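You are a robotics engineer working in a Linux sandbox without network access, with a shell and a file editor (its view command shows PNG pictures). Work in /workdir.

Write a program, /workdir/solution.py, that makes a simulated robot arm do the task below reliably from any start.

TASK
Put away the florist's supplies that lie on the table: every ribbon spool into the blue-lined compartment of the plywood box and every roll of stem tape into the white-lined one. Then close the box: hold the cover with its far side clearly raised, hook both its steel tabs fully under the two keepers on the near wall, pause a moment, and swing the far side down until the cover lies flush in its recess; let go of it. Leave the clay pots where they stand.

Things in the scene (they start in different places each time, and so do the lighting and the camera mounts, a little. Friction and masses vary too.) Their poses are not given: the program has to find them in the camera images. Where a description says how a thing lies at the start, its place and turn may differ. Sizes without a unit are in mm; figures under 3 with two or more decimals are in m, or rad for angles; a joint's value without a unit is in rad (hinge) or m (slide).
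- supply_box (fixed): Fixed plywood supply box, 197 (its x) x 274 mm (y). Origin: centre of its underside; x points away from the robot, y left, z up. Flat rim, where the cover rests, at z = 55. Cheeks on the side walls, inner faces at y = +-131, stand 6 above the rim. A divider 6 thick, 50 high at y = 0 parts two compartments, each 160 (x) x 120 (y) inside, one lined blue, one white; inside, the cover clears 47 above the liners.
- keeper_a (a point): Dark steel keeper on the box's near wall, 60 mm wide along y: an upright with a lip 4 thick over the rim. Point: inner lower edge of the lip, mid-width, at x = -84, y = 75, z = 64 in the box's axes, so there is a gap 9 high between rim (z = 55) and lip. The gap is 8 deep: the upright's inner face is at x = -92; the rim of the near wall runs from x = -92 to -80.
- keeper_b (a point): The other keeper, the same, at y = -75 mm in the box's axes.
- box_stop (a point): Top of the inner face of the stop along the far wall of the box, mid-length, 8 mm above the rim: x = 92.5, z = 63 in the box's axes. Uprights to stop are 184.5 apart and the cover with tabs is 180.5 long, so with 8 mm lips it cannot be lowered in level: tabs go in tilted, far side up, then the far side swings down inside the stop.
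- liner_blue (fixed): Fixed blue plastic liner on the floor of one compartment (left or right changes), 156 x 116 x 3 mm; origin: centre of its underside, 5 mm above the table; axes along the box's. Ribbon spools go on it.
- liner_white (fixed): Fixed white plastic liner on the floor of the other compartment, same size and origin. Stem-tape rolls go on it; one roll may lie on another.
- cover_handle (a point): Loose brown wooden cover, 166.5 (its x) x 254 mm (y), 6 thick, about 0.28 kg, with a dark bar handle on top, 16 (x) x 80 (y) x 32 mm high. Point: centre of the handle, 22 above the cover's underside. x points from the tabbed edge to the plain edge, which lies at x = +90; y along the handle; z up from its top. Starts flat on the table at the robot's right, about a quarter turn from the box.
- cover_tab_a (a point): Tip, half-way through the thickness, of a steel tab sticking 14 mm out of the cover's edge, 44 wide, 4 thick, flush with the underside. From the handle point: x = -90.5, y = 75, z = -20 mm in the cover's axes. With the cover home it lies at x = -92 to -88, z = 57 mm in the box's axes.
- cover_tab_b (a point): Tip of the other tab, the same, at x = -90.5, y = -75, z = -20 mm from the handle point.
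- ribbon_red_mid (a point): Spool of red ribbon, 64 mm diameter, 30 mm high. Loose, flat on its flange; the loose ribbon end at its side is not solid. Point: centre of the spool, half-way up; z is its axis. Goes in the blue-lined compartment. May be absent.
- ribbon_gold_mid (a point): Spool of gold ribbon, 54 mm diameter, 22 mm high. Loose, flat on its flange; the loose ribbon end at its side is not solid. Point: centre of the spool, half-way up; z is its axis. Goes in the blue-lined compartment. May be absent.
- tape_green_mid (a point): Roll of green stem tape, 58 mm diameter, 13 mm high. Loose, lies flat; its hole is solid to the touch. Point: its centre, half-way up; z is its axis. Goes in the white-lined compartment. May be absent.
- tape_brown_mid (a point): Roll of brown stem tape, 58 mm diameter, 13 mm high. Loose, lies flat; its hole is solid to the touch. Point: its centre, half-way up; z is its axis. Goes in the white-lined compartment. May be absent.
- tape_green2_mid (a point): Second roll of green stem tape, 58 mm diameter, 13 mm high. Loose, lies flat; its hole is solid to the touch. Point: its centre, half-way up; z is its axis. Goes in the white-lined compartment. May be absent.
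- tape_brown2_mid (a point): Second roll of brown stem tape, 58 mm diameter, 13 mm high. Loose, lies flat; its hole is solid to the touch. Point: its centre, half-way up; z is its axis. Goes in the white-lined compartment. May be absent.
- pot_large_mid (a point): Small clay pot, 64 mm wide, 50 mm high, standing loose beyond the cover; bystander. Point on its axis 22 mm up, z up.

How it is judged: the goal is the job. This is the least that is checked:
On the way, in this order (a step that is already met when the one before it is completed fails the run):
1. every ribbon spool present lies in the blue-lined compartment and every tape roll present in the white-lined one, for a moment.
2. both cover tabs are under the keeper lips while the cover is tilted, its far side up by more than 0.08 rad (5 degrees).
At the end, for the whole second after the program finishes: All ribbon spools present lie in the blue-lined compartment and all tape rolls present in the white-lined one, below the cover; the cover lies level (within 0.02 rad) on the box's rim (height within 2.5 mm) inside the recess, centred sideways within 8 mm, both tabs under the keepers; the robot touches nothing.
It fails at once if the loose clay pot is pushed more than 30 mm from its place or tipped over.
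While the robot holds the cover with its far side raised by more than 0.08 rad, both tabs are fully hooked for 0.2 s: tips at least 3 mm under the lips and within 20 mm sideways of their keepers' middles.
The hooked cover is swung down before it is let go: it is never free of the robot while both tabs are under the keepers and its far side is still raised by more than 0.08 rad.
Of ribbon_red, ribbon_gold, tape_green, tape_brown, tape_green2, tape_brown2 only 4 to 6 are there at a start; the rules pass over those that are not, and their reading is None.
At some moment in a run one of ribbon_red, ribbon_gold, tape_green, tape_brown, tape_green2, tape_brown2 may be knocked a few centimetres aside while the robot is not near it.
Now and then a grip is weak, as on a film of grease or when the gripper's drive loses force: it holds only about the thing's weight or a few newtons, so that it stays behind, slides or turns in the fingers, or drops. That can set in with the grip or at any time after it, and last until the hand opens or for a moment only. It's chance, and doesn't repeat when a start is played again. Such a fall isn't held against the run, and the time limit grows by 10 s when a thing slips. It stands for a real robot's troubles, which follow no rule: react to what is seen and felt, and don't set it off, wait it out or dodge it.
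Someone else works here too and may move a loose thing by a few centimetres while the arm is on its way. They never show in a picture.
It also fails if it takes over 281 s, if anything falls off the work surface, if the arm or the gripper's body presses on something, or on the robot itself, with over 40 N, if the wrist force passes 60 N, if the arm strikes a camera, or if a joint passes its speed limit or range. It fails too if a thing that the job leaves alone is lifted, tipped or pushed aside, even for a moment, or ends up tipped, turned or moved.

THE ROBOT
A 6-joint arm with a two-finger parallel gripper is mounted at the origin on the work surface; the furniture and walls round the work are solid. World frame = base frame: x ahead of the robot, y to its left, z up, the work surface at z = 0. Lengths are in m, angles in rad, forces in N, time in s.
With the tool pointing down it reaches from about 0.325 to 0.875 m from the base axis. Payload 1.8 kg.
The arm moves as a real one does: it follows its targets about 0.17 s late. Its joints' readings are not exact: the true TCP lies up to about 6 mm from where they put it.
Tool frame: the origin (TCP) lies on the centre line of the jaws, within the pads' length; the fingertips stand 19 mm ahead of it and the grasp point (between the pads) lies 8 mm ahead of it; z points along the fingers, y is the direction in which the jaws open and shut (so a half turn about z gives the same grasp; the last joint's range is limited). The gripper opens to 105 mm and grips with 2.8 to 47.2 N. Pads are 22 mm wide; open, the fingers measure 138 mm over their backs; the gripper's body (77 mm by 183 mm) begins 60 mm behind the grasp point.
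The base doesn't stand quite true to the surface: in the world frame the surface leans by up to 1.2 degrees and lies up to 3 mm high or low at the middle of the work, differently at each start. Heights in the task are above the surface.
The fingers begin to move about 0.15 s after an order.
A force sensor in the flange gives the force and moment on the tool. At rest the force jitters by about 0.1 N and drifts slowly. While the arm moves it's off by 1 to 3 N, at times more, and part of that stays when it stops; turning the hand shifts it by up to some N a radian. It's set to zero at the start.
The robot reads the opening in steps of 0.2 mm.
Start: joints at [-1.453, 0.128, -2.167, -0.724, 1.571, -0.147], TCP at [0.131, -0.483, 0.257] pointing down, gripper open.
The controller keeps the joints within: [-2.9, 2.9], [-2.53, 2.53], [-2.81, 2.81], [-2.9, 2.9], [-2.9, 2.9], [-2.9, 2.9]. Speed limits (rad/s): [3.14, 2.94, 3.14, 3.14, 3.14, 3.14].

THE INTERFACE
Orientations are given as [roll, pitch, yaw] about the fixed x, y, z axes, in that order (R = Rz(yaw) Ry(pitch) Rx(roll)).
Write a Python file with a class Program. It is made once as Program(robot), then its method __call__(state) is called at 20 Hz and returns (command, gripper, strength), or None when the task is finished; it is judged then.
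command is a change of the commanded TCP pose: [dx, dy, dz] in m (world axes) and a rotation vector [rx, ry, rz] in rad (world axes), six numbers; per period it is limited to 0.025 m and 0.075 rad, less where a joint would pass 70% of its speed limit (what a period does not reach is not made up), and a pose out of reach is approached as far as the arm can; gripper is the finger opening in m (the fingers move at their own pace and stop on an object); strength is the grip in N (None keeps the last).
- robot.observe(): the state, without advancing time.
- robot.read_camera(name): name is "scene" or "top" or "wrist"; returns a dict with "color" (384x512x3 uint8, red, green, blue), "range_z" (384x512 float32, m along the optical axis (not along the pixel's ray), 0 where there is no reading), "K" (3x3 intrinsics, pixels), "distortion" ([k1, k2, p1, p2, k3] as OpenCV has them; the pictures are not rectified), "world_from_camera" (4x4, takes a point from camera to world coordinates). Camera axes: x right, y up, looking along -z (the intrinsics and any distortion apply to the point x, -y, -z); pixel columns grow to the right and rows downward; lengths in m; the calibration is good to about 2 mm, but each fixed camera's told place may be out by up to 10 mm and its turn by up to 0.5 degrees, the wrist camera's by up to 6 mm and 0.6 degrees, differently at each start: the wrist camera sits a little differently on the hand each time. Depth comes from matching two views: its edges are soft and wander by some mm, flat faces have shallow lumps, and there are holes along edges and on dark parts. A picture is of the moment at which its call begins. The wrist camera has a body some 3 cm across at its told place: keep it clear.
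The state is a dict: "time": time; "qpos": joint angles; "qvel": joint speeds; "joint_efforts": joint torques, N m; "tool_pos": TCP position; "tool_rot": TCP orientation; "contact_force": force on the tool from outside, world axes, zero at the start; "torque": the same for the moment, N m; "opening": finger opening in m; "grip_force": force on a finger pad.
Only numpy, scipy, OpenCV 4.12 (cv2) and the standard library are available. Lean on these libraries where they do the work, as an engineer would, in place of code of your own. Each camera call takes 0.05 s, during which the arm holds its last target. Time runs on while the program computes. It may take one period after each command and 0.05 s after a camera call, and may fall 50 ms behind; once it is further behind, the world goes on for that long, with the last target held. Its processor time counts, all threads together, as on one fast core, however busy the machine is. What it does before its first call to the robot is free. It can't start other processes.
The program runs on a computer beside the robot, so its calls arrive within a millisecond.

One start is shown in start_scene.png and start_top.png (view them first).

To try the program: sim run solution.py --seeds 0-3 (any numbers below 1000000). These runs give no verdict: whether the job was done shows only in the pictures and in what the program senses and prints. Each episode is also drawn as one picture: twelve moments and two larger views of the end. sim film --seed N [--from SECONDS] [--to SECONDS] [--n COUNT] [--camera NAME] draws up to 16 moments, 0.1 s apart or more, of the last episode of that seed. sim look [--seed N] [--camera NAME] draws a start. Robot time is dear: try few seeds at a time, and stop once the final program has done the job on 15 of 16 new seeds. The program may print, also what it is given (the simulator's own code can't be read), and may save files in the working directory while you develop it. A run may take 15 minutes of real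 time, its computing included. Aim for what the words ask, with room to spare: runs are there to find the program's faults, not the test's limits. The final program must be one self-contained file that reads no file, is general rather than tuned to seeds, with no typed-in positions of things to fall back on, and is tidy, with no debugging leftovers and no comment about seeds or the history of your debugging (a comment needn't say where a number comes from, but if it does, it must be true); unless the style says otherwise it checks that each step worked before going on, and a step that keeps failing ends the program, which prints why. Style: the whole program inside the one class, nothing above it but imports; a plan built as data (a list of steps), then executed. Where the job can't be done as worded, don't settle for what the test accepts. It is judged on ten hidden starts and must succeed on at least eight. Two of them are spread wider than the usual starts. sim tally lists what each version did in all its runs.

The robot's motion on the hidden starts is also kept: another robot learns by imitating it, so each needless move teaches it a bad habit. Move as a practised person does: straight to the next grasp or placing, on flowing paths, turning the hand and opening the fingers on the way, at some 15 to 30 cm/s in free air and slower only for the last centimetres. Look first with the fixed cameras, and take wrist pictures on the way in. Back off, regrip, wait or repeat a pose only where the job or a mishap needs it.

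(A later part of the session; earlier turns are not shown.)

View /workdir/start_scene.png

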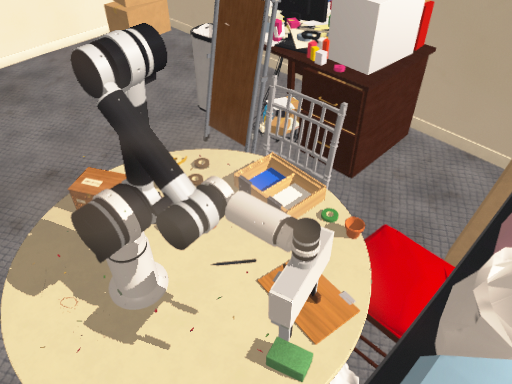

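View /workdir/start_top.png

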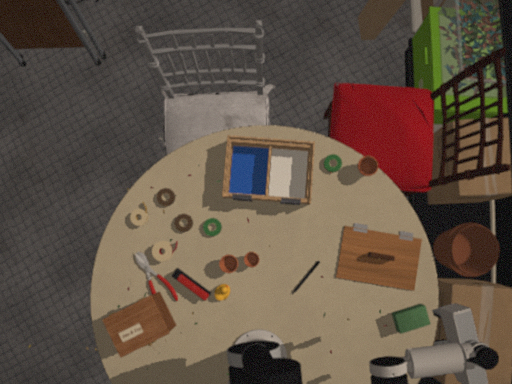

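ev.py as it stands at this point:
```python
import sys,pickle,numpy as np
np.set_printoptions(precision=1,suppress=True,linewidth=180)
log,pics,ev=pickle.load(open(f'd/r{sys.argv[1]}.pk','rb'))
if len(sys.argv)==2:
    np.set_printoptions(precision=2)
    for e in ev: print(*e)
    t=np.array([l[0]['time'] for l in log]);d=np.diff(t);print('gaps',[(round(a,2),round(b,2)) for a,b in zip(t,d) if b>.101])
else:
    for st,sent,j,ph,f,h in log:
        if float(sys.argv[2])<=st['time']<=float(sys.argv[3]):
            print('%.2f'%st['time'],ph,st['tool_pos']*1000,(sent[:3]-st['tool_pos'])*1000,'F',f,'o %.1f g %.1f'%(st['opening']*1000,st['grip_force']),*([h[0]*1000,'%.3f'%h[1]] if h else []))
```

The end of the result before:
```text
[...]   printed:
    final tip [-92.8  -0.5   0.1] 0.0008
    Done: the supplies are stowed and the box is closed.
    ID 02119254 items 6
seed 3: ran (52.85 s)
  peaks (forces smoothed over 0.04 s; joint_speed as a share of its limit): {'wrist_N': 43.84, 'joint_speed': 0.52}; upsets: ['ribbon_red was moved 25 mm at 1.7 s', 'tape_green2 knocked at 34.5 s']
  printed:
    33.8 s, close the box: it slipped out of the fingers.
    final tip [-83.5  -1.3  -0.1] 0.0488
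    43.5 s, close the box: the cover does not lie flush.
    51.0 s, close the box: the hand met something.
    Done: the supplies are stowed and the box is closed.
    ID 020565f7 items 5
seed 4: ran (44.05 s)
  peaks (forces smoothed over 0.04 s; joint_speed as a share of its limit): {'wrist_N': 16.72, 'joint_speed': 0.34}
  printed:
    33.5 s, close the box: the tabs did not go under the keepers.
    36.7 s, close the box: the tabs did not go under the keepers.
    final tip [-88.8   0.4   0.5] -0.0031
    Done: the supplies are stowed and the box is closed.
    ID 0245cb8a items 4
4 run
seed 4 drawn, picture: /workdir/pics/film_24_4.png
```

```bash
cd /workdir; python3 ev.py 1 41.9 43.6 | awk 'NR%2==0';echo; python3 ev.py 4 32 33.6 | awk 'NR%2==0'; echo; python3 ev.py 4 38.3 43 | awk 'NR%2==0'; python3 ev.py 3 | tail -52;  python3 ev.py 3 38.6 52 | awk 'NR%2==0'
```

```text
41.95 _hook [571.2 -41.4 135.5] [ -7.9   6.5 -18.4] F [-0.3 -0.3  0.2] o 15.9 g 45.0 [-54.3  -6.3  34. ] 0.207
42.05 _hook [569.5 -40.1 128.8] [ -8.8   6.5 -17.7] F [ 0.4 -0.5  0.2] o 15.9 g 45.0 [-55.6  -4.6  27.3] 0.208
42.15 _hook [565.2 -37.6 119.9] [ -6.8   3.4 -12.8] F [-0.2 -0.1  0.2] o 15.9 g 45.0 [-59.6  -1.3  18.7] 0.203
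42.25 _hook [561.6 -35.6 112.8] [-5.3  0.7 -8.1] F [ 0.1 -0.2 -0.4] o 15.9 g 45.0 [-62.8   1.1  11.8] 0.200
42.35 _hook [558.9 -34.9 108.2] [-4.1 -0.9 -5.1] F [0. 0. 0.] o 15.9 g 45.0 [-65.4   2.1   7.3] 0.199
42.45 _hook [556.9 -34.5 105.9] [-3.6 -2.4 -3.5] F [-0.2  0.   0.1] o 15.9 g 45.0 [-67.2   2.7   4.8] 0.199
42.55 _hook [555.3 -34.1 104.5] [-3.7 -4.1 -2.3] F [ 0.3  0.3 -0.3] o 15.9 g 45.0 [-68.7   3.1   3.4] 0.200
42.65 _hook [553.8 -33.9 103.8] [-4.5 -5.9 -1.6] F [-0.2  0.5 -0.2] o 15.9 g 45.0 [-70.1   3.3   2.6] 0.200
42.75 _hook [551.9 -35.5 103.4] [-5.  -5.3 -1.1] F [-0.1  0.1 -0.1] o 15.9 g 45.0 [-72.2   1.9   2.2] 0.199
42.85 _hook [549.5 -38.3 102.7] [-5.  -2.6 -0. ] F [-0.4 -0.4 -0.1] o 15.9 g 45.0 [-75.1  -0.4   1.6] 0.198
42.95 _hook [546.7 -40.2 101.8] [-4.8 -0.5  1.5] F [-0.   0.3 -0.2] o 15.9 g 45.0 [-78.2  -1.7   0.8] 0.197
43.05 _hook [544.2 -40.7 101.2] [ 0.1 -0.7  0.5] F [ 6.  -0.2  1.6] o 15.9 g 45.0 [-80.7  -1.7   0.1] 0.196
43.15 _hook [542.9 -40.8 101.7] [ 1.4 -0.2  0.4] F [-0.5  0.9 -0.7] o 15.9 g 45.0 [-82.   -1.6   0.5] 0.198
43.25 _hook [542.8 -40.9 101.7] [1.5 0.1 0.4] F [-0.4  0.5 -0.2] o 15.9 g 45.0 [-82.1  -1.7   0.5] 0.198
43.35 _hook [542.4 -41.  101.3] [1.9 0.  0.6] F [-0.1 -0.2  0.2] o 15.9 g 45.0 [-82.7  -1.7   0.3] 0.195
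43.45 _hook [542.1 -41.1 101.5] [2.1 0.3 0.6] F [ 0.   0.2 -0.7] o 15.9 g 45.0 [-83.   -1.8   0.6] 0.193
43.60 _unhook [542.  -41.2 101.5] [1.9 0.3 0.5] F [-0.6  0.1 -0.6] o 15.9 g 45.0 [-83.2  -2.    0.7] 0.192

32.05 _hook [557.   -0.4 125.6] [ -7.4   4.6 -14.6] F [ 0.4 -0.2  0.9] o 15.9 g 45.0 [-56.6  -1.3  22.6] 0.206
32.15 _hook [553.7   1.8 118.5] [ -6.3   2.4 -10.9] F [ 0.1  0.6 -0.9] o 15.9 g 45.0 [-60.2   0.4  15.8] 0.203
32.25 _hook [550.5   3.1 112.6] [-5.1  1.  -7.3] F [ 0.1  0.1 -0.3] o 15.9 g 45.0 [-63.5   1.1  10. ] 0.200
32.35 _hook [547.9   3.5 108.7] [-4.1  0.4 -4.6] F [-0.1  0.   0.5] o 15.9 g 45.0 [-66.1   1.2   6.2] 0.200
32.45 _hook [545.9   3.8 106.6] [-3.8 -0.  -2.7] F [-0.5  0.3  0.1] o 15.9 g 45.0 [-68.1   1.2   3.9] 0.200
32.55 _hook [544.1   4.  105.5] [-4.3 -0.4 -1.7] F [-0.9 -0.   0.5] o 15.9 g 45.0 [-69.9   1.2   2.8] 0.200
32.65 _hook [542.3   4.2 105.1] [-5.  -0.7 -1.4] F [-0.7  0.3  0.7] o 15.9 g 45.0 [-71.7   1.2   2.3] 0.201
32.75 _hook [540.    4.5 104.7] [-5.2 -1.1 -0.8] F [-0.   0.1  1.1] o 15.9 g 45.0 [-74.    1.1   1.9] 0.200
32.85 _hook [537.3   4.9 104. ] [-5.  -1.5  0.2] F [-0.8  0.2  0.7] o 15.9 g 45.0 [-76.8   1.1   1.4] 0.199
32.95 _hook [534.5   5.2 103.3] [-4.7 -2.   1.5] F [-0.7 -0.6  0.4] o 15.9 g 45.0 [-79.7   1.    0.7] 0.197
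33.05 _hook [532.7   5.2 103.5] [-0.2 -1.5  0.3] F [ 7.6 -1.4  0.8] o 15.9 g 45.1 [-81.4   0.8   0.8] 0.199
33.15 _hook [531.2   4.7 103.7] [ 1.4 -1.   0.3] F [-1.7  0.6 -0.3] o 15.9 g 45.0 [-82.8  -0.    0.9] 0.200
33.25 _hook [531.    4.6 103.7] [ 1.6 -0.7  0.6] F [ 0.3 -0.3  1.8] o 15.9 g 45.0 [-83.   -0.2   0.9] 0.200
33.35 _hook [531.    4.4 103.7] [ 1.6 -0.1  0.4] F [0.4 0.3 1.7] o 15.9 g 45.0 [-83.   -0.4   0.9] 0.199
33.45 _hook [530.7   4.1 103.6] [2.  0.5 0.6] F [-0.2  0.3  0.9] o 15.9 g 45.0 [-83.4  -0.6   0.9] 0.197
33.60 _unhook [530.5   4.1 103.8] [1.8 0.4 0.2] F [0.1 0.1 0.1] o 15.9 g 45.0 [-83.5  -0.5   1. ] 0.199

38.35 _hook [560.7   0.2 134.1] [ -9.1   1.7 -18.6] F [ 1.2  0.3 -0.1] o 15.9 g 45.0 [-52.9  -0.4  30.8] 0.209
38.45 _hook [556.6   0.8 124.9] [ -7.4   1.5 -14. ] F [-0.1  0.4 -0.2] o 15.9 g 45.0 [-57.2  -0.3  22.1] 0.203
38.55 _hook [552.8   1.3 117.1] [-6.   1.4 -8.8] F [ 0.1  0.7 -0.5] o 15.9 g 45.0 [-61.1  -0.2  14.4] 0.200
38.65 _hook [549.7   1.7 111.8] [-4.9  1.2 -5.1] F [0. 0. 0.] o 15.9 g 45.0 [-64.3  -0.1   9.3] 0.198
38.75 _hook [547.3   2.  109.2] [-4.3  1.2 -3.4] F [-0.3  1.3 -0.1] o 15.9 g 45.0 [-66.6  -0.1   6.6] 0.199
38.85 _hook [545.4   2.3 108. ] [-4.3  1.2 -2.4] F [-0.3  0.6  0.5] o 15.9 g 45.0 [-68.5   0.    5.2] 0.200
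38.95 _hook [543.4   2.5 107.3] [-4.8  1.3 -1.9] F [-0.1  0.6  0.4] o 15.9 g 45.0 [-70.4   0.    4.4] 0.201
39.05 _hook [541.4   2.6 106.9] [-5.2  1.6 -1.6] F [0.3 0.5 1. ] o 15.9 g 45.0 [-72.5  -0.2   4. ] 0.201
39.15 _hook [538.9   3.  106.4] [-5.2  1.6 -1. ] F [0.4 0.5 0.7] o 15.9 g 45.0 [-74.9  -0.1   3.6] 0.201
39.25 _hook [536.3   3.3 105.9] [-5.1  1.7 -0.1] F [0.1 0.8 0.5] o 15.9 g 45.0 [-77.6  -0.1   3. ] 0.200
39.35 _hook [533.6   3.6 105.1] [-4.8  1.7  1.1] F [0.  0.6 0.7] o 15.9 g 45.0 [-80.5  -0.    2.4] 0.198
39.45 _hook [530.7   4.  104.3] [-4.4  1.6  2.7] F [-0.2  0.8  0.4] o 15.9 g 45.0 [-83.4   0.    1.7] 0.196
39.55 _hook [527.8   4.2 103.6] [-3.6  1.8  4.5] F [0.3 0.4 0.3] o 15.9 g 45.0 [-86.5  -0.1   1.2] 0.193
39.65 _hook [525.6   4.5 105.1] [-3.1  1.8  3.4] F [0.4 1.  0.1] o 15.9 g 45.0 [-88.6  -0.1   2.5] 0.195
39.75 _hook [524.2   4.8 107.6] [-3.   1.8  0.4] F [ 1.   0.5 -2.3] o 15.9 g 45.0 [-90.   -0.1   4.7] 0.198
39.85 _hook [522.6   5.  108.5] [0.9 1.1 0.4] F [ 4.4  0.2 -9.3] o 15.9 g 45.4 [-91.5  -0.1   5.6] 0.199
39.95 _hook [522.1   5.  108.6] [ 1.4  1.1 -0.2] F [  0.4   0.6 -12.7] o 15.9 g 45.5 [-92.   -0.1   5.7] 0.198
40.05 _hook [522.2   5.  108.9] [ 1.3  1.1 -0.5] F [ -0.2   0.3 -14.2] o 15.9 g 45.7 [-91.9  -0.1   6. ] 0.199
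40.15 _hook [522.2   5.  108.9] [ 1.4  1.1 -0.7] F [  0.1   0.  -14.2] o 15.9 g 45.7 [-91.9  -0.1   6. ] 0.199
40.25 _swing_down [522.2   5.  108.9] [ 1.5  1.1 -1.1] F [  3.6   0.2 -12.4] o 15.9 g 45.7 [-91.2  -0.2   4.4] 0.216
40.40 _swing_down [522.1   5.2 108.6] [ 2.1  0.8 -1.9] F [  5.1  -0.4 -10.9] o 15.9 g 45.6 [-91.4   0.    4.2] 0.215
40.50 _swing_down [522.2   5.3 107.7] [ 2.8  0.6 -2.6] F [ 2.7 -1.  -9.3] o 15.9 g 45.3 [-91.6   0.1   3.8] 0.209
40.60 _swing_down [522.8   5.2 106.5] [ 3.   0.5 -3. ] F [ 0.2 -0.2 -7.7] o 15.9 g 45.2 [-91.5   0.1   3.5] 0.198
40.70 _swing_down [523.8   5.1 105.3] [ 2.9  0.5 -3.7] F [-0.4  0.2 -7.4] o 15.9 g 45.1 [-91.2   0.2   3.6] 0.183
40.80 _swing_down [524.6   5.  103.9] [ 2.8  0.5 -4.6] F [-0.8  0.3 -7.7] o 15.9 g 45.1 [-91.1   0.2   3.8] 0.165
40.90 _swing_down [525.6   4.9 102.4] [ 2.6  0.5 -5.6] F [-0.2  0.6 -5.9] o 15.9 g 45.1 [-90.9   0.3   3.7] 0.147
41.00 _swing_down [526.9   4.7 100.7] [ 2.2  0.5 -6.6] F [-0.7  0.8 -2.6] o 15.9 g 45.0 [-90.4   0.3   3.6] 0.129
41.10 _swing_down [528.3   4.5  98.9] [ 1.6  0.6 -7.6] F [-0.2  0.6 -0.7] o 15.9 g 45.0 [-89.8   0.2   3.5] 0.110
41.20 _swing_down [529.4   4.3  96.6] [ 1.1  0.7 -8.3] F [-0.2  0.7  0.3] o 15.9 g 45.0 [-89.4   0.2   3. ] 0.090
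41.30 _swing_down [530.2   4.2  93.9] [ 1.   0.7 -8.1] F [0.3 1.1 0.3] o 15.9 g 45.0 [-89.4   0.2   2.1] 0.068
41.40 _swing_down [530.9   4.1  91. ] [ 0.7  0.7 -6.8] F [0.3 0.6 0.4] o 15.9 g 45.0 [-89.4   0.2   1.2] 0.047
41.50 _swing_down [531.5   4.1  88.6] [ 0.3  0.8 -5.3] F [ 0.5  0.7 -0.3] o 15.9 g 45.0 [-89.4   0.2   0.5] 0.028
41.60 _swing_down [532.    4.   86.8] [-0.2  0.9 -3.6] F [ 0.2  0.8 -0.2] o 15.9 g 45.0 [-89.3   0.2  -0.1] 0.014
41.70 _release [532.5   3.9  86.1] [-0.7  0.7 -2.3] F [-0.2  0.9  2.6] o 15.9 g 45.0
41.80 _release [532.9   3.9  86. ] [-1.1  0.4 -1.3] F [-1.   0.4  5.5] o 15.9 g 45.1
41.90 _check_closed [532.3   4.   85.2] [-0.5  0.2  1.2] F [0. 0. 0.] o 19.9 g 0.0
42.00 _check_closed [531.6   4.   85. ] [0.1 0.  9.1] F [ 0.  -0.1  0.3] o 36.6 g 0.0
42.10 _check_closed [531.   4.  87.] [ 0.7  0.  21.4] F [ 0.2 -0.  -0.8] o 48.2 g 0.0
42.20 _check_closed [530.4   4.   93.9] [ 1.3  0.  34.1] F [-0.1 -0.4 -0.1] o 49.8 g 0.0
42.30 _check_closed [530.8   4.  107.7] [ 0.9  0.1 40.3] F [-0.4  0.2  0.1] o 50.0 g 0.0
42.40 _check_closed [531.4   3.9 126.5] [ 0.3  0.1 40.3] F [0.2 0.5 0.1] o 50.0 g 0.0
42.50 _check_closed [532.    3.8 147. ] [-0.3  0.2 32.3] F [-0.4  0.2  0.4] o 50.0 g 0.0
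42.60 _check_closed [532.5   3.8 166. ] [-0.8  0.3 19.5] F [-0.2 -0.8  0.1] o 50.0 g 0.0
42.75 _check_closed [532.8   3.7 184.4] [-1.1  0.3  1.2] F [ 0.3 -0.1  0.2] o 50.0 g 0.0
28.4   disc 0.97 [-0.  -0.   0.2] dist 137
29.45 _release
29.65 _check_placed
29.95   disc 0.96 [ 0.  -1.  -0.5] dist 19
29.95 _check_table
30.25 _find_cover
30.25 _take_cover
31.5   cover [-4.3 -4.4 -1.3] [-0.73 -0.57 -0.12]
32.2   cover [ 0.5  1.1 -0.2] [-0.03  0.01 -0.08]
32.8 _grip
33.25   gripped 15.9 tipz 11.8 [ 0.4  0.7 -1.1] 44.99852657318115
33.25 _carry_cover
33.25 _unhook
33.75 _back_off_cover
33.75 _back_off
33.85 _find_cover
34.1   cover [ -0.1  -2.4 -28.7] [ 0.01 -0.18 -0.05]
34.1 _take_cover
34.2   cover [ 0.1 -0.  -0.1] [-0.06 -0.05  0.02]
34.9   cover [-0.2 -0.2 -0.3] [-0.06 -0.05 -0.1 ]
35.5 _grip
35.95   gripped 15.9 tipz 11.7 [-0.1 -0.2 -2.8] 44.992015957832336
35.95 _carry_cover
35.95 _unhook
38.8   cover [-0.4  2.1 -0.4] [0.02 0.06 0.28]
38.9 _hook
41.25   cover [-0.4  0.5 -0. ] [-0.04 -0.87  0.52]
41.25 _swing_down
42.65 _release
42.85 _check_closed
43.55   cover [-0.  -1.1 -0. ] [ 0.7  -1.66 -0.3 ]
43.55 _back_off_cover
43.55 _back_off
43.75 _find_cover
43.95   cover [ 0.  -0.3 -0. ] [ 0.07 -0.02 -0.  ]
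43.95 _take_cover
44.25   cover [-0.4  0.6 -0.2] [-0.25  0.01  0.17]
44.95   cover [-0.1 -0.2  0. ] [0.06 0.04 0.17]
45.55 _grip
46.0   gripped 15.9 tipz 70.8 [ 0.5  0.3 -0.2] 45.00048279762268
46.0 _carry_cover
46.0 _unhook
47.25   cover [-1.3  0.3 -0.4] [-0.19  0.12 -0.28]
47.35 _hook
49.65   cover [-0.3  0.6 -0.2] [-0.3  -1.62  0.48]
49.65 _swing_down
50.9 _release
50.95 _back_off_cover
50.95 _back_off
51.2 _find_cover
51.45   cover [-0.3 -0.4 -3.1] [0.97 1.14 0.72]
gaps [(np.float64(0.0), np.float64(0.2))]
38.65 _unhook [557.7 -70.8 142.3] [19.8 28.6 -1.7] F [ 0.  -0.4 -0.1] o 15.9 g 45.0 [ -83.2 -108.6   48.3] 0.135
38.75 _unhook [566.7 -57.3 142.3] [20.4 29.5 -1.7] F [-0.7  0.3 -0.6] o 15.9 g 45.0 [-79.  -85.6  46.6] 0.152
38.90 _hook [579.7 -37.3 142.3] [16.5 22.6 -1.9] F [-0.2  0.5  0.4] o 15.9 g 45.0 [-71.  -48.9  43.9] 0.173
39.00 _hook [586.5 -26.8 142. ] [11.7 15.8 -4. ] F [-0.1 -0.8  0.1] o 15.9 g 45.0 [-65.4 -29.7  42.7] 0.182
39.10 _hook [593.1 -17.4 141.9] [ 3.8  6.2 -8.3] F [1.  0.  0.7] o 15.9 g 45.0 [-59.  -12.8  41.6] 0.192
39.20 _hook [595.8 -12.4 139.6] [ -1.3   1.2 -12.5] F [0.3 0.1 0.1] o 15.9 g 45.0 [-56.2  -3.6  38.9] 0.196
39.30 _hook [596.7 -11.4 136.4] [ -4.6   0.2 -15.7] F [ 0.2  0.  -0.2] o 15.9 g 45.0 [-55.   -1.1  35.3] 0.201
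39.40 _hook [597.8 -11.8 132.3] [ -8.    0.9 -18.6] F [ 0.6 -0.2  0.5] o 15.9 g 45.0 [-53.7  -1.1  30.6] 0.208
39.50 _hook [595.2 -11.5 124.6] [ -7.6   0.7 -16. ] F [ 0.   0.5 -0.6] o 15.9 g 45.0 [-56.4  -0.6  23.1] 0.206
39.60 _hook [591.3 -11.  116.1] [ -5.9  -0.1 -10.7] F [-0.3 -0.1 -1.2] o 15.9 g 45.0 [-60.6   0.1  15.1] 0.201
39.70 _hook [588.3 -10.6 110.1] [-4.7 -0.8 -6.7] F [-0.5  0.  -0.4] o 15.9 g 45.0 [-63.8   0.6   9.2] 0.199
39.80 _hook [586.  -10.2 106.5] [-3.9 -1.6 -4.3] F [-0.1 -0.2 -0.2] o 15.9 g 45.0 [-66.2   1.    5.8] 0.199
39.90 _hook [584.1  -9.9 104.7] [-3.7 -2.3 -2.9] F [-0.2  0.1 -0.3] o 15.9 g 45.0 [-68.1   1.3   3.9] 0.200
40.00 _hook [582.5  -9.6 103.7] [-4.2 -3.2 -2. ] F [-0.3  0.3 -0. ] o 15.9 g 45.0 [-69.7   1.5   2.9] 0.200
40.10 _hook [580.7  -9.7 103.2] [-4.9 -3.7 -1.6] F [ 0.2 -0.1 -0.3] o 15.9 g 45.0 [-71.5   1.3   2.4] 0.200
40.20 _hook [578.4 -11.3 102.5] [-5.1 -2.1 -0.8] F [-0.1 -0.2  0.3] o 15.9 g 45.0 [-73.9  -0.2   1.8] 0.199
40.30 _hook [575.7 -12.9 101.6] [-4.9 -0.1  0.5] F [ 0.1  0.6 -0.2] o 15.9 g 45.0 [-76.7  -1.5   1.1] 0.198
40.40 _hook [572.8 -13.5 100.6] [-4.6  1.1  2.2] F [ 0.1  0.  -0. ] o 15.9 g 45.0 [-79.7  -2.    0.3] 0.196
40.50 _hook [569.8 -13.4  99.5] [-4.1  1.4  4.4] F [ 0.5 -0.1  0.4] o 15.9 g 45.0 [-82.9  -1.7  -0.5] 0.193
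40.60 _hook [567.2 -13.  100.2] [-3.9  1.3  4.4] F [-0.5  0.1 -0.5] o 15.9 g 45.0 [-85.4  -1.2   0.2] 0.193
40.70 _hook [565.2 -12.7 102.7] [-3.9  1.1  1.6] F [-0.6  0.1  0.1] o 15.9 g 45.0 [-87.2  -0.9   2.5] 0.196
40.80 _hook [563.4 -12.4 104.7] [-0.   0.5  0.9] F [ 2.6  0.1 -5.4] o 15.9 g 45.1 [-88.9  -0.6   4.3] 0.198
40.90 _hook [561.6 -12.1 104.4] [1.8 0.3 0.7] F [ 2.5  0.1 -9.2] o 15.9 g 45.2 [-90.7  -0.2   4.2] 0.197
41.00 _hook [561.7 -12.1 104.8] [1.7 0.2 0.1] F [  0.9   0.  -11.8] o 15.9 g 45.3 [-90.6  -0.2   4.5] 0.198
41.10 _hook [561.7 -12.1 104.9] [ 1.7  0.1 -0. ] F [  0.8  -0.1 -12.9] o 15.9 g 45.4 [-90.6  -0.3   4.6] 0.198
41.20 _hook [561.7 -12.1 104.9] [ 1.7  0.1 -0.2] F [  3.7  -0.1 -11.8] o 15.9 g 45.4 [-90.6  -0.3   4.7] 0.197
41.35 _swing_down [561.6 -12.2 105. ] [ 2.1  0.1 -1.1] F [  5.    0.9 -11.6] o 15.9 g 45.5 [-90.1   0.2   3.5] 0.212
41.45 _swing_down [561.9 -12.4 104.4] [ 2.4  0.3 -1.9] F [  2.3   1.6 -11.1] o 15.9 g 45.3 [-90.1   0.    3.2] 0.208
41.55 _swing_down [562.6 -12.9 103.6] [ 2.6  1.2 -3. ] F [ 1.1  2.3 -9.9] o 15.9 g 45.2 [-89.8  -0.6   3.1] 0.200
41.65 _swing_down [563.6 -13.8 102.6] [ 2.5  2.6 -4.2] F [ 1.1  2.1 -9.6] o 15.9 g 45.2 [-89.5  -1.4   3.2] 0.186
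41.75 _swing_down [564.6 -14.7 101.2] [ 2.4  4.4 -5.2] F [ 1.6  1.3 -9.8] o 15.9 g 45.2 [-89.4  -2.3   3.4] 0.167
41.85 _swing_down [565.7 -15.7  99.5] [ 2.2  6.6 -6. ] F [ 1.4  1.3 -8.9] o 15.9 g 45.2 [-89.3  -3.1   3.4] 0.147
41.95 _swing_down [566.7 -15.9  97.5] [ 2.1  7.8 -6.5] F [-0.2  0.  -5.5] o 15.9 g 45.1 [-89.2  -3.2   3.2] 0.126
42.05 _swing_down [568.  -15.1  95.6] [ 1.6  7.6 -7.3] F [-0.3 -0.6 -3.3] o 15.9 g 45.0 [-88.7  -2.5   2.9] 0.106
42.15 _swing_down [569.2 -14.3  93.6] [ 1.2  7.1 -8. ] F [ 0.1  0.2 -1.3] o 15.9 g 45.0 [-88.3  -1.8   2.6] 0.086
42.25 _swing_down [570.3 -13.8  91.3] [ 0.7  6.7 -8.3] F [ 0.1  0.2 -0.3] o 15.9 g 45.0 [-87.9  -1.3   2.1] 0.066
42.35 _swing_down [571.2 -13.5  88.7] [ 0.3  6.4 -7.4] F [-0.5 -0.3  0.3] o 15.9 g 45.0 [-87.9  -1.    1.4] 0.046
42.45 _swing_down [573.6 -13.3  88.3] [-1.9  6.3 -7.8] F [-3.2 -0.1 10.5] o 15.9 g 45.3 [-85.8  -0.9   1.9] 0.034
42.55 _swing_down [575.1 -13.2  88.1] [-3.5  6.2 -7.7] F [-5.1 -0.6 14.8] o 15.9 g 45.8 [-84.6  -0.9   2.5] 0.025
42.65 _release [575.7 -13.1  87.7] [-4.   4.7 -6.4] F [-5.7  0.1 15.1] o 15.9 g 46.1
42.75 _release [575.9 -13.1  87.6] [-4.2  2.9 -5.3] F [-5.9  0.  16. ] o 16.1 g 46.4
42.85 _check_closed [574.7 -13.1  86.5] [-3.   1.9 -2.5] F [0. 0. 0.] o 20.1 g 0.0
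42.95 _check_closed [573.7 -12.9  85.6] [-1.9  1.4  6.2] F [-0.   0.   0.2] o 36.8 g 0.0
43.05 _check_closed [572.7 -12.8  86.5] [-0.9  1.  19.6] F [-0.2 -0.2  0. ] o 48.2 g 0.0
43.15 _check_closed [571.6 -12.6  92.7] [ 0.1  0.7 33.1] F [0.3 0.3 0.2] o 49.8 g 0.0
43.25 _check_closed [570.4 -12.4 105.4] [ 1.4  0.5 40.4] F [-0.2  0.  -0.4] o 50.0 g 0.0
43.35 _check_closed [570.8 -12.5 124.1] [ 1.   0.5 40.4] F [-0.4 -0.1 -0.4] o 50.0 g 0.0
43.45 _check_closed [571.4 -12.6 144.7] [ 0.4  0.6 32.3] F [-0.2 -0.5  0.5] o 50.0 g 0.0
43.55 _back_off [571.9 -12.7 163.7] [-0.1  0.7 16.1] F [ 0.2  0.3 -0. ] o 50.0 g 0.0
43.70 _back_off [572.4 -12.7 181.9] [ -0.6   0.8 -13.5] F [-0.2 -0.1  1.2] o 50.0 g 0.0
43.80 _find_cover [572.5 -12.8 182.4] [  0.6   0.7 -26.3] F [-0.3 -0.3  0.3] o 50.0 g 0.0
43.90 _find_cover [574.9 -13.1 176.2] [ -0.1   1.1 -29.5] F [-0.3  0.  -0.3] o 50.0 g 0.0
44.05 _take_cover [576.  -13.3 156.1] [-1.3  1.  -0.9] F [ 0.1  0.1 -1.1] o 70.8 g 0.0
44.15 _take_cover [574.7 -13.1 148.9] [-2.1  0.3 23.6] F [ 0.1  0.1 -0.7] o 86.4 g 0.0
44.25 _take_cover [573.9 -12.9 152.8] [-5.1 -0.5 47.4] F [-0.2 -0.3 -0.6] o 77.8 g 0.0
44.40 _take_cover [573.3 -11.2 181.2] [-5.2 -2.1 18.1] F [0.4 0.1 1. ] o 70.3 g 0.0
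44.50 _take_cover [572.3 -10.9 197.6] [ -3.5  -1.9 -14.1] F [0.2 0.4 1. ] o 65.9 g 0.0
44.60 _take_cover [569.4 -11.4 198.3] [  0.7  -1.  -35.5] F [-0.4 -0.3 -0.3] o 52.9 g 0.0
44.70 _take_cover [570.6 -11.9 189.8] [  0.8  -0.3 -46.3] F [-0.1 -0.4 -0.1] o 50.2 g 0.0
44.80 _take_cover [571.3 -12.  170.5] [  1.1  -0.1 -42.6] F [ 0.9  0.3 -0.4] o 50.0 g 0.0
44.90 _take_cover [571.7 -12.  149.9] [  1.5   0.1 -35.4] F [ 0.1  0.4 -1.2] o 50.0 g 0.0
45.05 _take_cover [572.4 -12.2 126. ] [  1.3   0.3 -20.2] F [ 0.2  0.8 -1.4] o 50.0 g 0.0
45.15 _take_cover [573.  -12.2 116.5] [  1.1   0.3 -17.7] F [ 0.4  0.2 -1.8] o 50.0 g 0.0
45.25 _take_cover [574.  -12.4 109.4] [  0.6   0.5 -17.1] F [ 0.6  0.2 -0.7] o 50.0 g 0.0
45.35 _take_cover [574.2 -12.4 101.7] [  0.7   0.5 -13.8] F [ 0.5  0.5 -0.6] o 50.0 g 0.0
45.45 _take_cover [573.8 -12.2  94.2] [ 1.2  0.3 -8.3] F [ 0.1  0.8 -0.4] o 50.0 g 0.0
45.55 _grip [573.3 -12.1  88.6] [ 1.7  0.2 -2.9] F [ 0.1 -0.2 -0.9] o 50.0 g 0.0
45.65 _grip [573.1 -12.1  86.1] [ 1.8  0.2 -0.4] F [-0.3  0.2 -0.8] o 50.0 g 0.0
45.75 _grip [573.4 -12.   85.9] [ 1.6  0.1 -0.2] F [-0.2  0.5 -0.7] o 45.8 g 0.0
45.85 _grip [573.5 -12.   86.1] [ 1.4  0.1 -0.4] F [ 0.2  0.4 -0.8] o 29.3 g 0.0
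45.95 _grip [573.6 -12.   86.2] [ 1.3  0.1 -0.5] F [0.2 1.  0.1] o 15.9 g 45.0
46.05 _unhook [573.6 -12.   86.2] [0.9 0.1 0.2] F [ 0.1  0.1 -0.2] o 15.9 g 45.0 [-83.9  -1.7  -0.2] 0.048
46.15 _unhook [573.8 -12.1  86.4] [-0.4  0.1  1.9] F [-0.2  0.2 -4.5] o 15.9 g 45.0 [-83.7  -1.8  -0.1] 0.050
46.25 _unhook [576.8 -12.1  89.1] [-5.1  0.1  2.2] F [-0.1  0.7 -4.3] o 15.9 g 45.0 [-80.1  -2.    1.1] 0.066
46.35 _unhook [577.8 -12.2  92.4] [-8.   0.1  2.4] F [ 0.1  0.7 -4.3] o 15.9 g 45.0 [-78.2  -2.2   2.1] 0.092
46.45 _unhook [576.  -12.4  94.9] [-6.3  0.3  2.6] F [-0.1 -0.1 -4.2] o 15.9 g 45.0 [-78.7  -2.3   2.1] 0.122
46.55 _unhook [574.3 -12.6  97.5] [-1.6  0.5  1.8] F [-0.2  0.2 -4.4] o 15.9 g 45.0 [-79.1  -2.4   2. ] 0.155
46.65 _unhook [574.  -12.6  99.4] [4.6 0.7 0.8] F [-0.6  0.  -3.9] o 15.9 g 45.0 [-78.2  -2.4   1.8] 0.180
46.75 _unhook [575.5 -12.5 100.3] [8.9 0.7 0.5] F [-0.1  0.7 -3.2] o 15.9 g 45.0 [-76.1  -2.3   1.6] 0.193
46.85 _unhook [576.6 -12.5  99.4] [11.5  0.8  1.7] F [-0.7  0.2 -4.5] o 15.9 g 45.0 [-75.   -2.3   0.7] 0.194
46.95 _unhook [583.2 -13.6 102.4] [ 6.1  1.9 -1. ] F [ 0.2  0.1 -4.1] o 15.9 g 45.0 [-67.9  -3.6   2.7] 0.204
47.05 _unhook [587.1 -14.2 102.8] [2.2 2.5 2.6] F [ 0.3  0.3 -2.6] o 15.9 g 45.0 [-64.1  -4.1   3.1] 0.203
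47.15 _unhook [588.2 -14.4 102.4] [ 1.   2.7 13.8] F [ 0.4 -0.1 -1.5] o 15.9 g 45.0 [-63.   -4.2   2.9] 0.200
47.25 _unhook [586.8 -14.2 101.3] [ 7.2  3.4 32.9] F [-0.4  0.  -1.3] o 15.9 g 45.0 [-66.3  -3.5   2.4] 0.186
47.40 _hook [589.4 -14.6 117.8] [ 7.6  4.5 20.6] F [-0.4  0.6  0.4] o 15.9 g 45.0 [-63.3  -3.9  18.5] 0.189
47.50 _hook [593.4 -14.3 130.6] [4.4 4.5 4.7] F [ 0.3 -0.4 -0.3] o 15.9 g 45.0 [-58.8  -3.8  30.7] 0.196
47.60 _hook [596.9 -13.1 137.5] [-1.1  3.2 -7.8] F [-0.1 -0.2  0.4] o 15.9 g 45.0 [-54.9  -2.9  37.1] 0.202
47.70 _hook [597.6 -11.9 137.7] [ -4.2   2.  -14.6] F [0.1 0.1 0.6] o 15.9 g 45.0 [-54.2  -1.8  37.2] 0.203
47.80 _hook [597.8 -11.4 134.5] [ -6.8   2.  -18.3] F [ 0.1 -0.3  0. ] o 15.9 g 45.0 [-53.9  -1.5  33.9] 0.204
47.90 _hook [597.1 -11.3 128.3] [ -8.4   2.3 -18. ] F [0.4 0.3 0.8] o 15.9 g 45.0 [-54.6  -1.3  27.5] 0.207
48.00 _hook [592.9 -10.6 118.8] [ -6.6   1.6 -12.2] F [ 0.1 -0.1 -0.9] o 15.9 g 45.0 [-59.2  -0.6  18.5] 0.201
48.10 _hook [589.4 -10.  111.5] [-5.2  1.1 -6.9] F [-0.8  0.1 -0.1] o 15.9 g 45.0 [-62.9  -0.   11.5] 0.198
48.20 _hook [586.7  -9.6 107.3] [-4.4  0.4 -3.9] F [0.6 0.  0.2] o 15.9 g 45.0 [-65.7   0.4   7.4] 0.198
48.30 _hook [584.6  -9.3 105.6] [-4.1 -0.2 -2.7] F [ 1.  -0.1  0.2] o 15.9 g 45.0 [-67.8   0.7   5.6] 0.199
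48.40 _hook [582.8  -8.8 104.9] [-4.5 -1.1 -2.2] F [0.6 0.5 0.3] o 15.9 g 45.0 [-69.5   1.1   4.8] 0.200
48.50 _hook [580.8  -8.5 104.4] [-5. -2. -2.] F [0.6 0.2 0.1] o 15.9 g 45.0 [-71.4   1.3   4.3] 0.200
48.60 _hook [578.6  -8.2 103.8] [-5.2 -3.1 -1.4] F [0.5 0.2 0.5] o 15.9 g 45.0 [-73.7   1.6   3.8] 0.200
48.70 _hook [576.   -7.6 103. ] [-5.1 -4.7 -0.4] F [0.5 0.4 0.1] o 15.9 g 45.0 [-76.4   2.2   3.1] 0.199
48.80 _hook [573.2  -8.2 102. ] [-4.8 -4.7  1.1] F [0.6 0.3 0.2] o 15.9 g 45.0 [-79.3   1.5   2.3] 0.197
48.90 _hook [570.3 -10.2 101. ] [-4.5 -2.6  2.9] F [0.5 0.5 0.3] o 15.9 g 45.0 [-82.3  -0.1   1.6] 0.195
49.00 _hook [567.3 -11.9 100.1] [-3.9 -0.5  5. ] F [ 0.8 -0.6 -0.3] o 15.9 g 45.0 [-85.5  -1.5   0.9] 0.192
49.10 _hook [565.1 -12.6 101.8] [-3.6  0.9  3.7] F [ 0.2 -0.6 -0.4] o 15.9 g 45.0 [-87.7  -2.1   2.5] 0.194
49.20 _hook [563.2 -12.6 104.2] [-0.  -0.5  1.5] F [ 4.7 -1.4 -8.9] o 15.9 g 45.3 [-89.3  -2.    4.7] 0.196
49.30 _hook [561.6 -12.2 104.8] [ 1.6 -0.4  0.4] F [  3.8  -0.4 -11.1] o 15.9 g 45.5 [-90.9  -1.6   5.4] 0.196
49.40 _hook [561.7 -12.2 105.4] [ 1.5 -0.4 -0.6] F [  1.3  -0.1 -14. ] o 15.9 g 45.9 [-90.8  -1.6   5.9] 0.197
49.50 _hook [561.8 -12.2 105.5] [ 1.5 -0.7 -1. ] F [  2.   -0.1 -13.6] o 15.9 g 45.9 [-90.7  -1.6   6. ] 0.197
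49.60 _hook [561.8 -12.2 105.4] [ 1.5 -0.7 -1.3] F [  4.7  -0.2 -12.3] o 15.9 g 45.9 [-90.8  -1.6   5.9] 0.197
49.75 _swing_down [561.7 -12.3 105.2] [ 2.  -0.5 -2.2] F [  5.2   0.7 -11.7] o 15.9 g 45.8 [-89.7  -1.3   3.3] 0.224
49.85 _swing_down [562.  -12.5 104.6] [ 2.4 -0.  -3.1] F [  2.5   1.6 -10.9] o 15.9 g 45.5 [-89.6  -1.5   2.9] 0.221
49.95 _swing_down [562.8 -13.3 103. ] [ 2.5  1.4 -3.1] F [ 2.2  1.  -6.1] o 15.9 g 45.1 [-89.2  -2.3   2.1] 0.212
50.05 _swing_down [564.  -14.2 101.6] [ 2.4  3.5 -3.4] F [ 0.2  0.2 -3.1] o 15.9 g 45.0 [-88.9  -3.2   1.9] 0.197
50.15 _swing_down [564.9 -15.1 100.3] [ 2.3  5.8 -4.3] F [ 1.3  0.9 -5.8] o 15.9 g 45.1 [-88.9  -4.1   2.3] 0.176
50.25 _swing_down [565.8 -16.1  98.7] [ 2.4  8.5 -5. ] F [ 1.   1.3 -6.5] o 15.9 g 45.1 [-89.   -4.8   2.5] 0.155
50.35 _swing_down [566.7 -16.5  96.8] [ 2.3  9.8 -5.5] F [ 0.2 -0.6 -5.2] o 15.9 g 45.0 [-89.1  -5.1   2.4] 0.133
50.45 _swing_down [567.8 -15.5  94.8] [ 2.   9.3 -6. ] F [ 0.7 -1.2 -2.6] o 15.9 g 45.0 [-88.8  -4.1   2.3] 0.112
50.55 _swing_down [569.  -14.5  92.8] [ 1.7  8.6 -6.7] F [ 0.3 -0.1 -0.8] o 15.9 g 45.0 [-88.5  -3.2   2.1] 0.091
50.65 _swing_down [570.2 -14.   90.7] [ 1.3  8.1 -7. ] F [0.7 0.  0. ] o 15.9 g 44.9 [-88.2  -2.6   1.8] 0.069
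50.75 _swing_down [571.  -13.7  88.2] [ 0.9  7.9 -6.3] F [-0.1 -1.1  0.8] o 15.9 g 45.0 [-88.1  -2.4   1.3] 0.047
50.85 _swing_down [571.7 -13.9  86.5] [ 0.5  8.1 -5.8] F [-16.4  -1.7  14.8] o 16.1 g 45.7 [-88.1  -2.6   1.2] 0.029
50.95 _back_off [571.8 -13.9  85.6] [-0.1  2.4  0.8] F [-34.3   0.7  35.3] o 16.3 g 45.2
51.05 _back_off [571.7 -14.   85.8] [ 0.   1.3 11.5] F [-22.9   1.1  13.4] o 16.3 g 45.3
51.15 _back_off [572.2 -14.3  88.7] [-0.4  0.9 27.8] F [ 0.  -0.1  3.1] o 28.1 g 0.0
51.25 _find_cover [571.  -14.2  97.4] [ 0.8  0.9 37.7] F [-0.2  0.5 -0.5] o 45.0 g 0.0
51.35 _find_cover [572.  -14.5 115.3] [-0.2  1.3 29.7] F [ 0.  -0.1  0.7] o 49.4 g 0.0
51.45 _find_cover [573.3 -14.8 134.7] [-1.6  1.9 11.7] F [0.7 0.1 0.3] o 61.7 g 0.0
```

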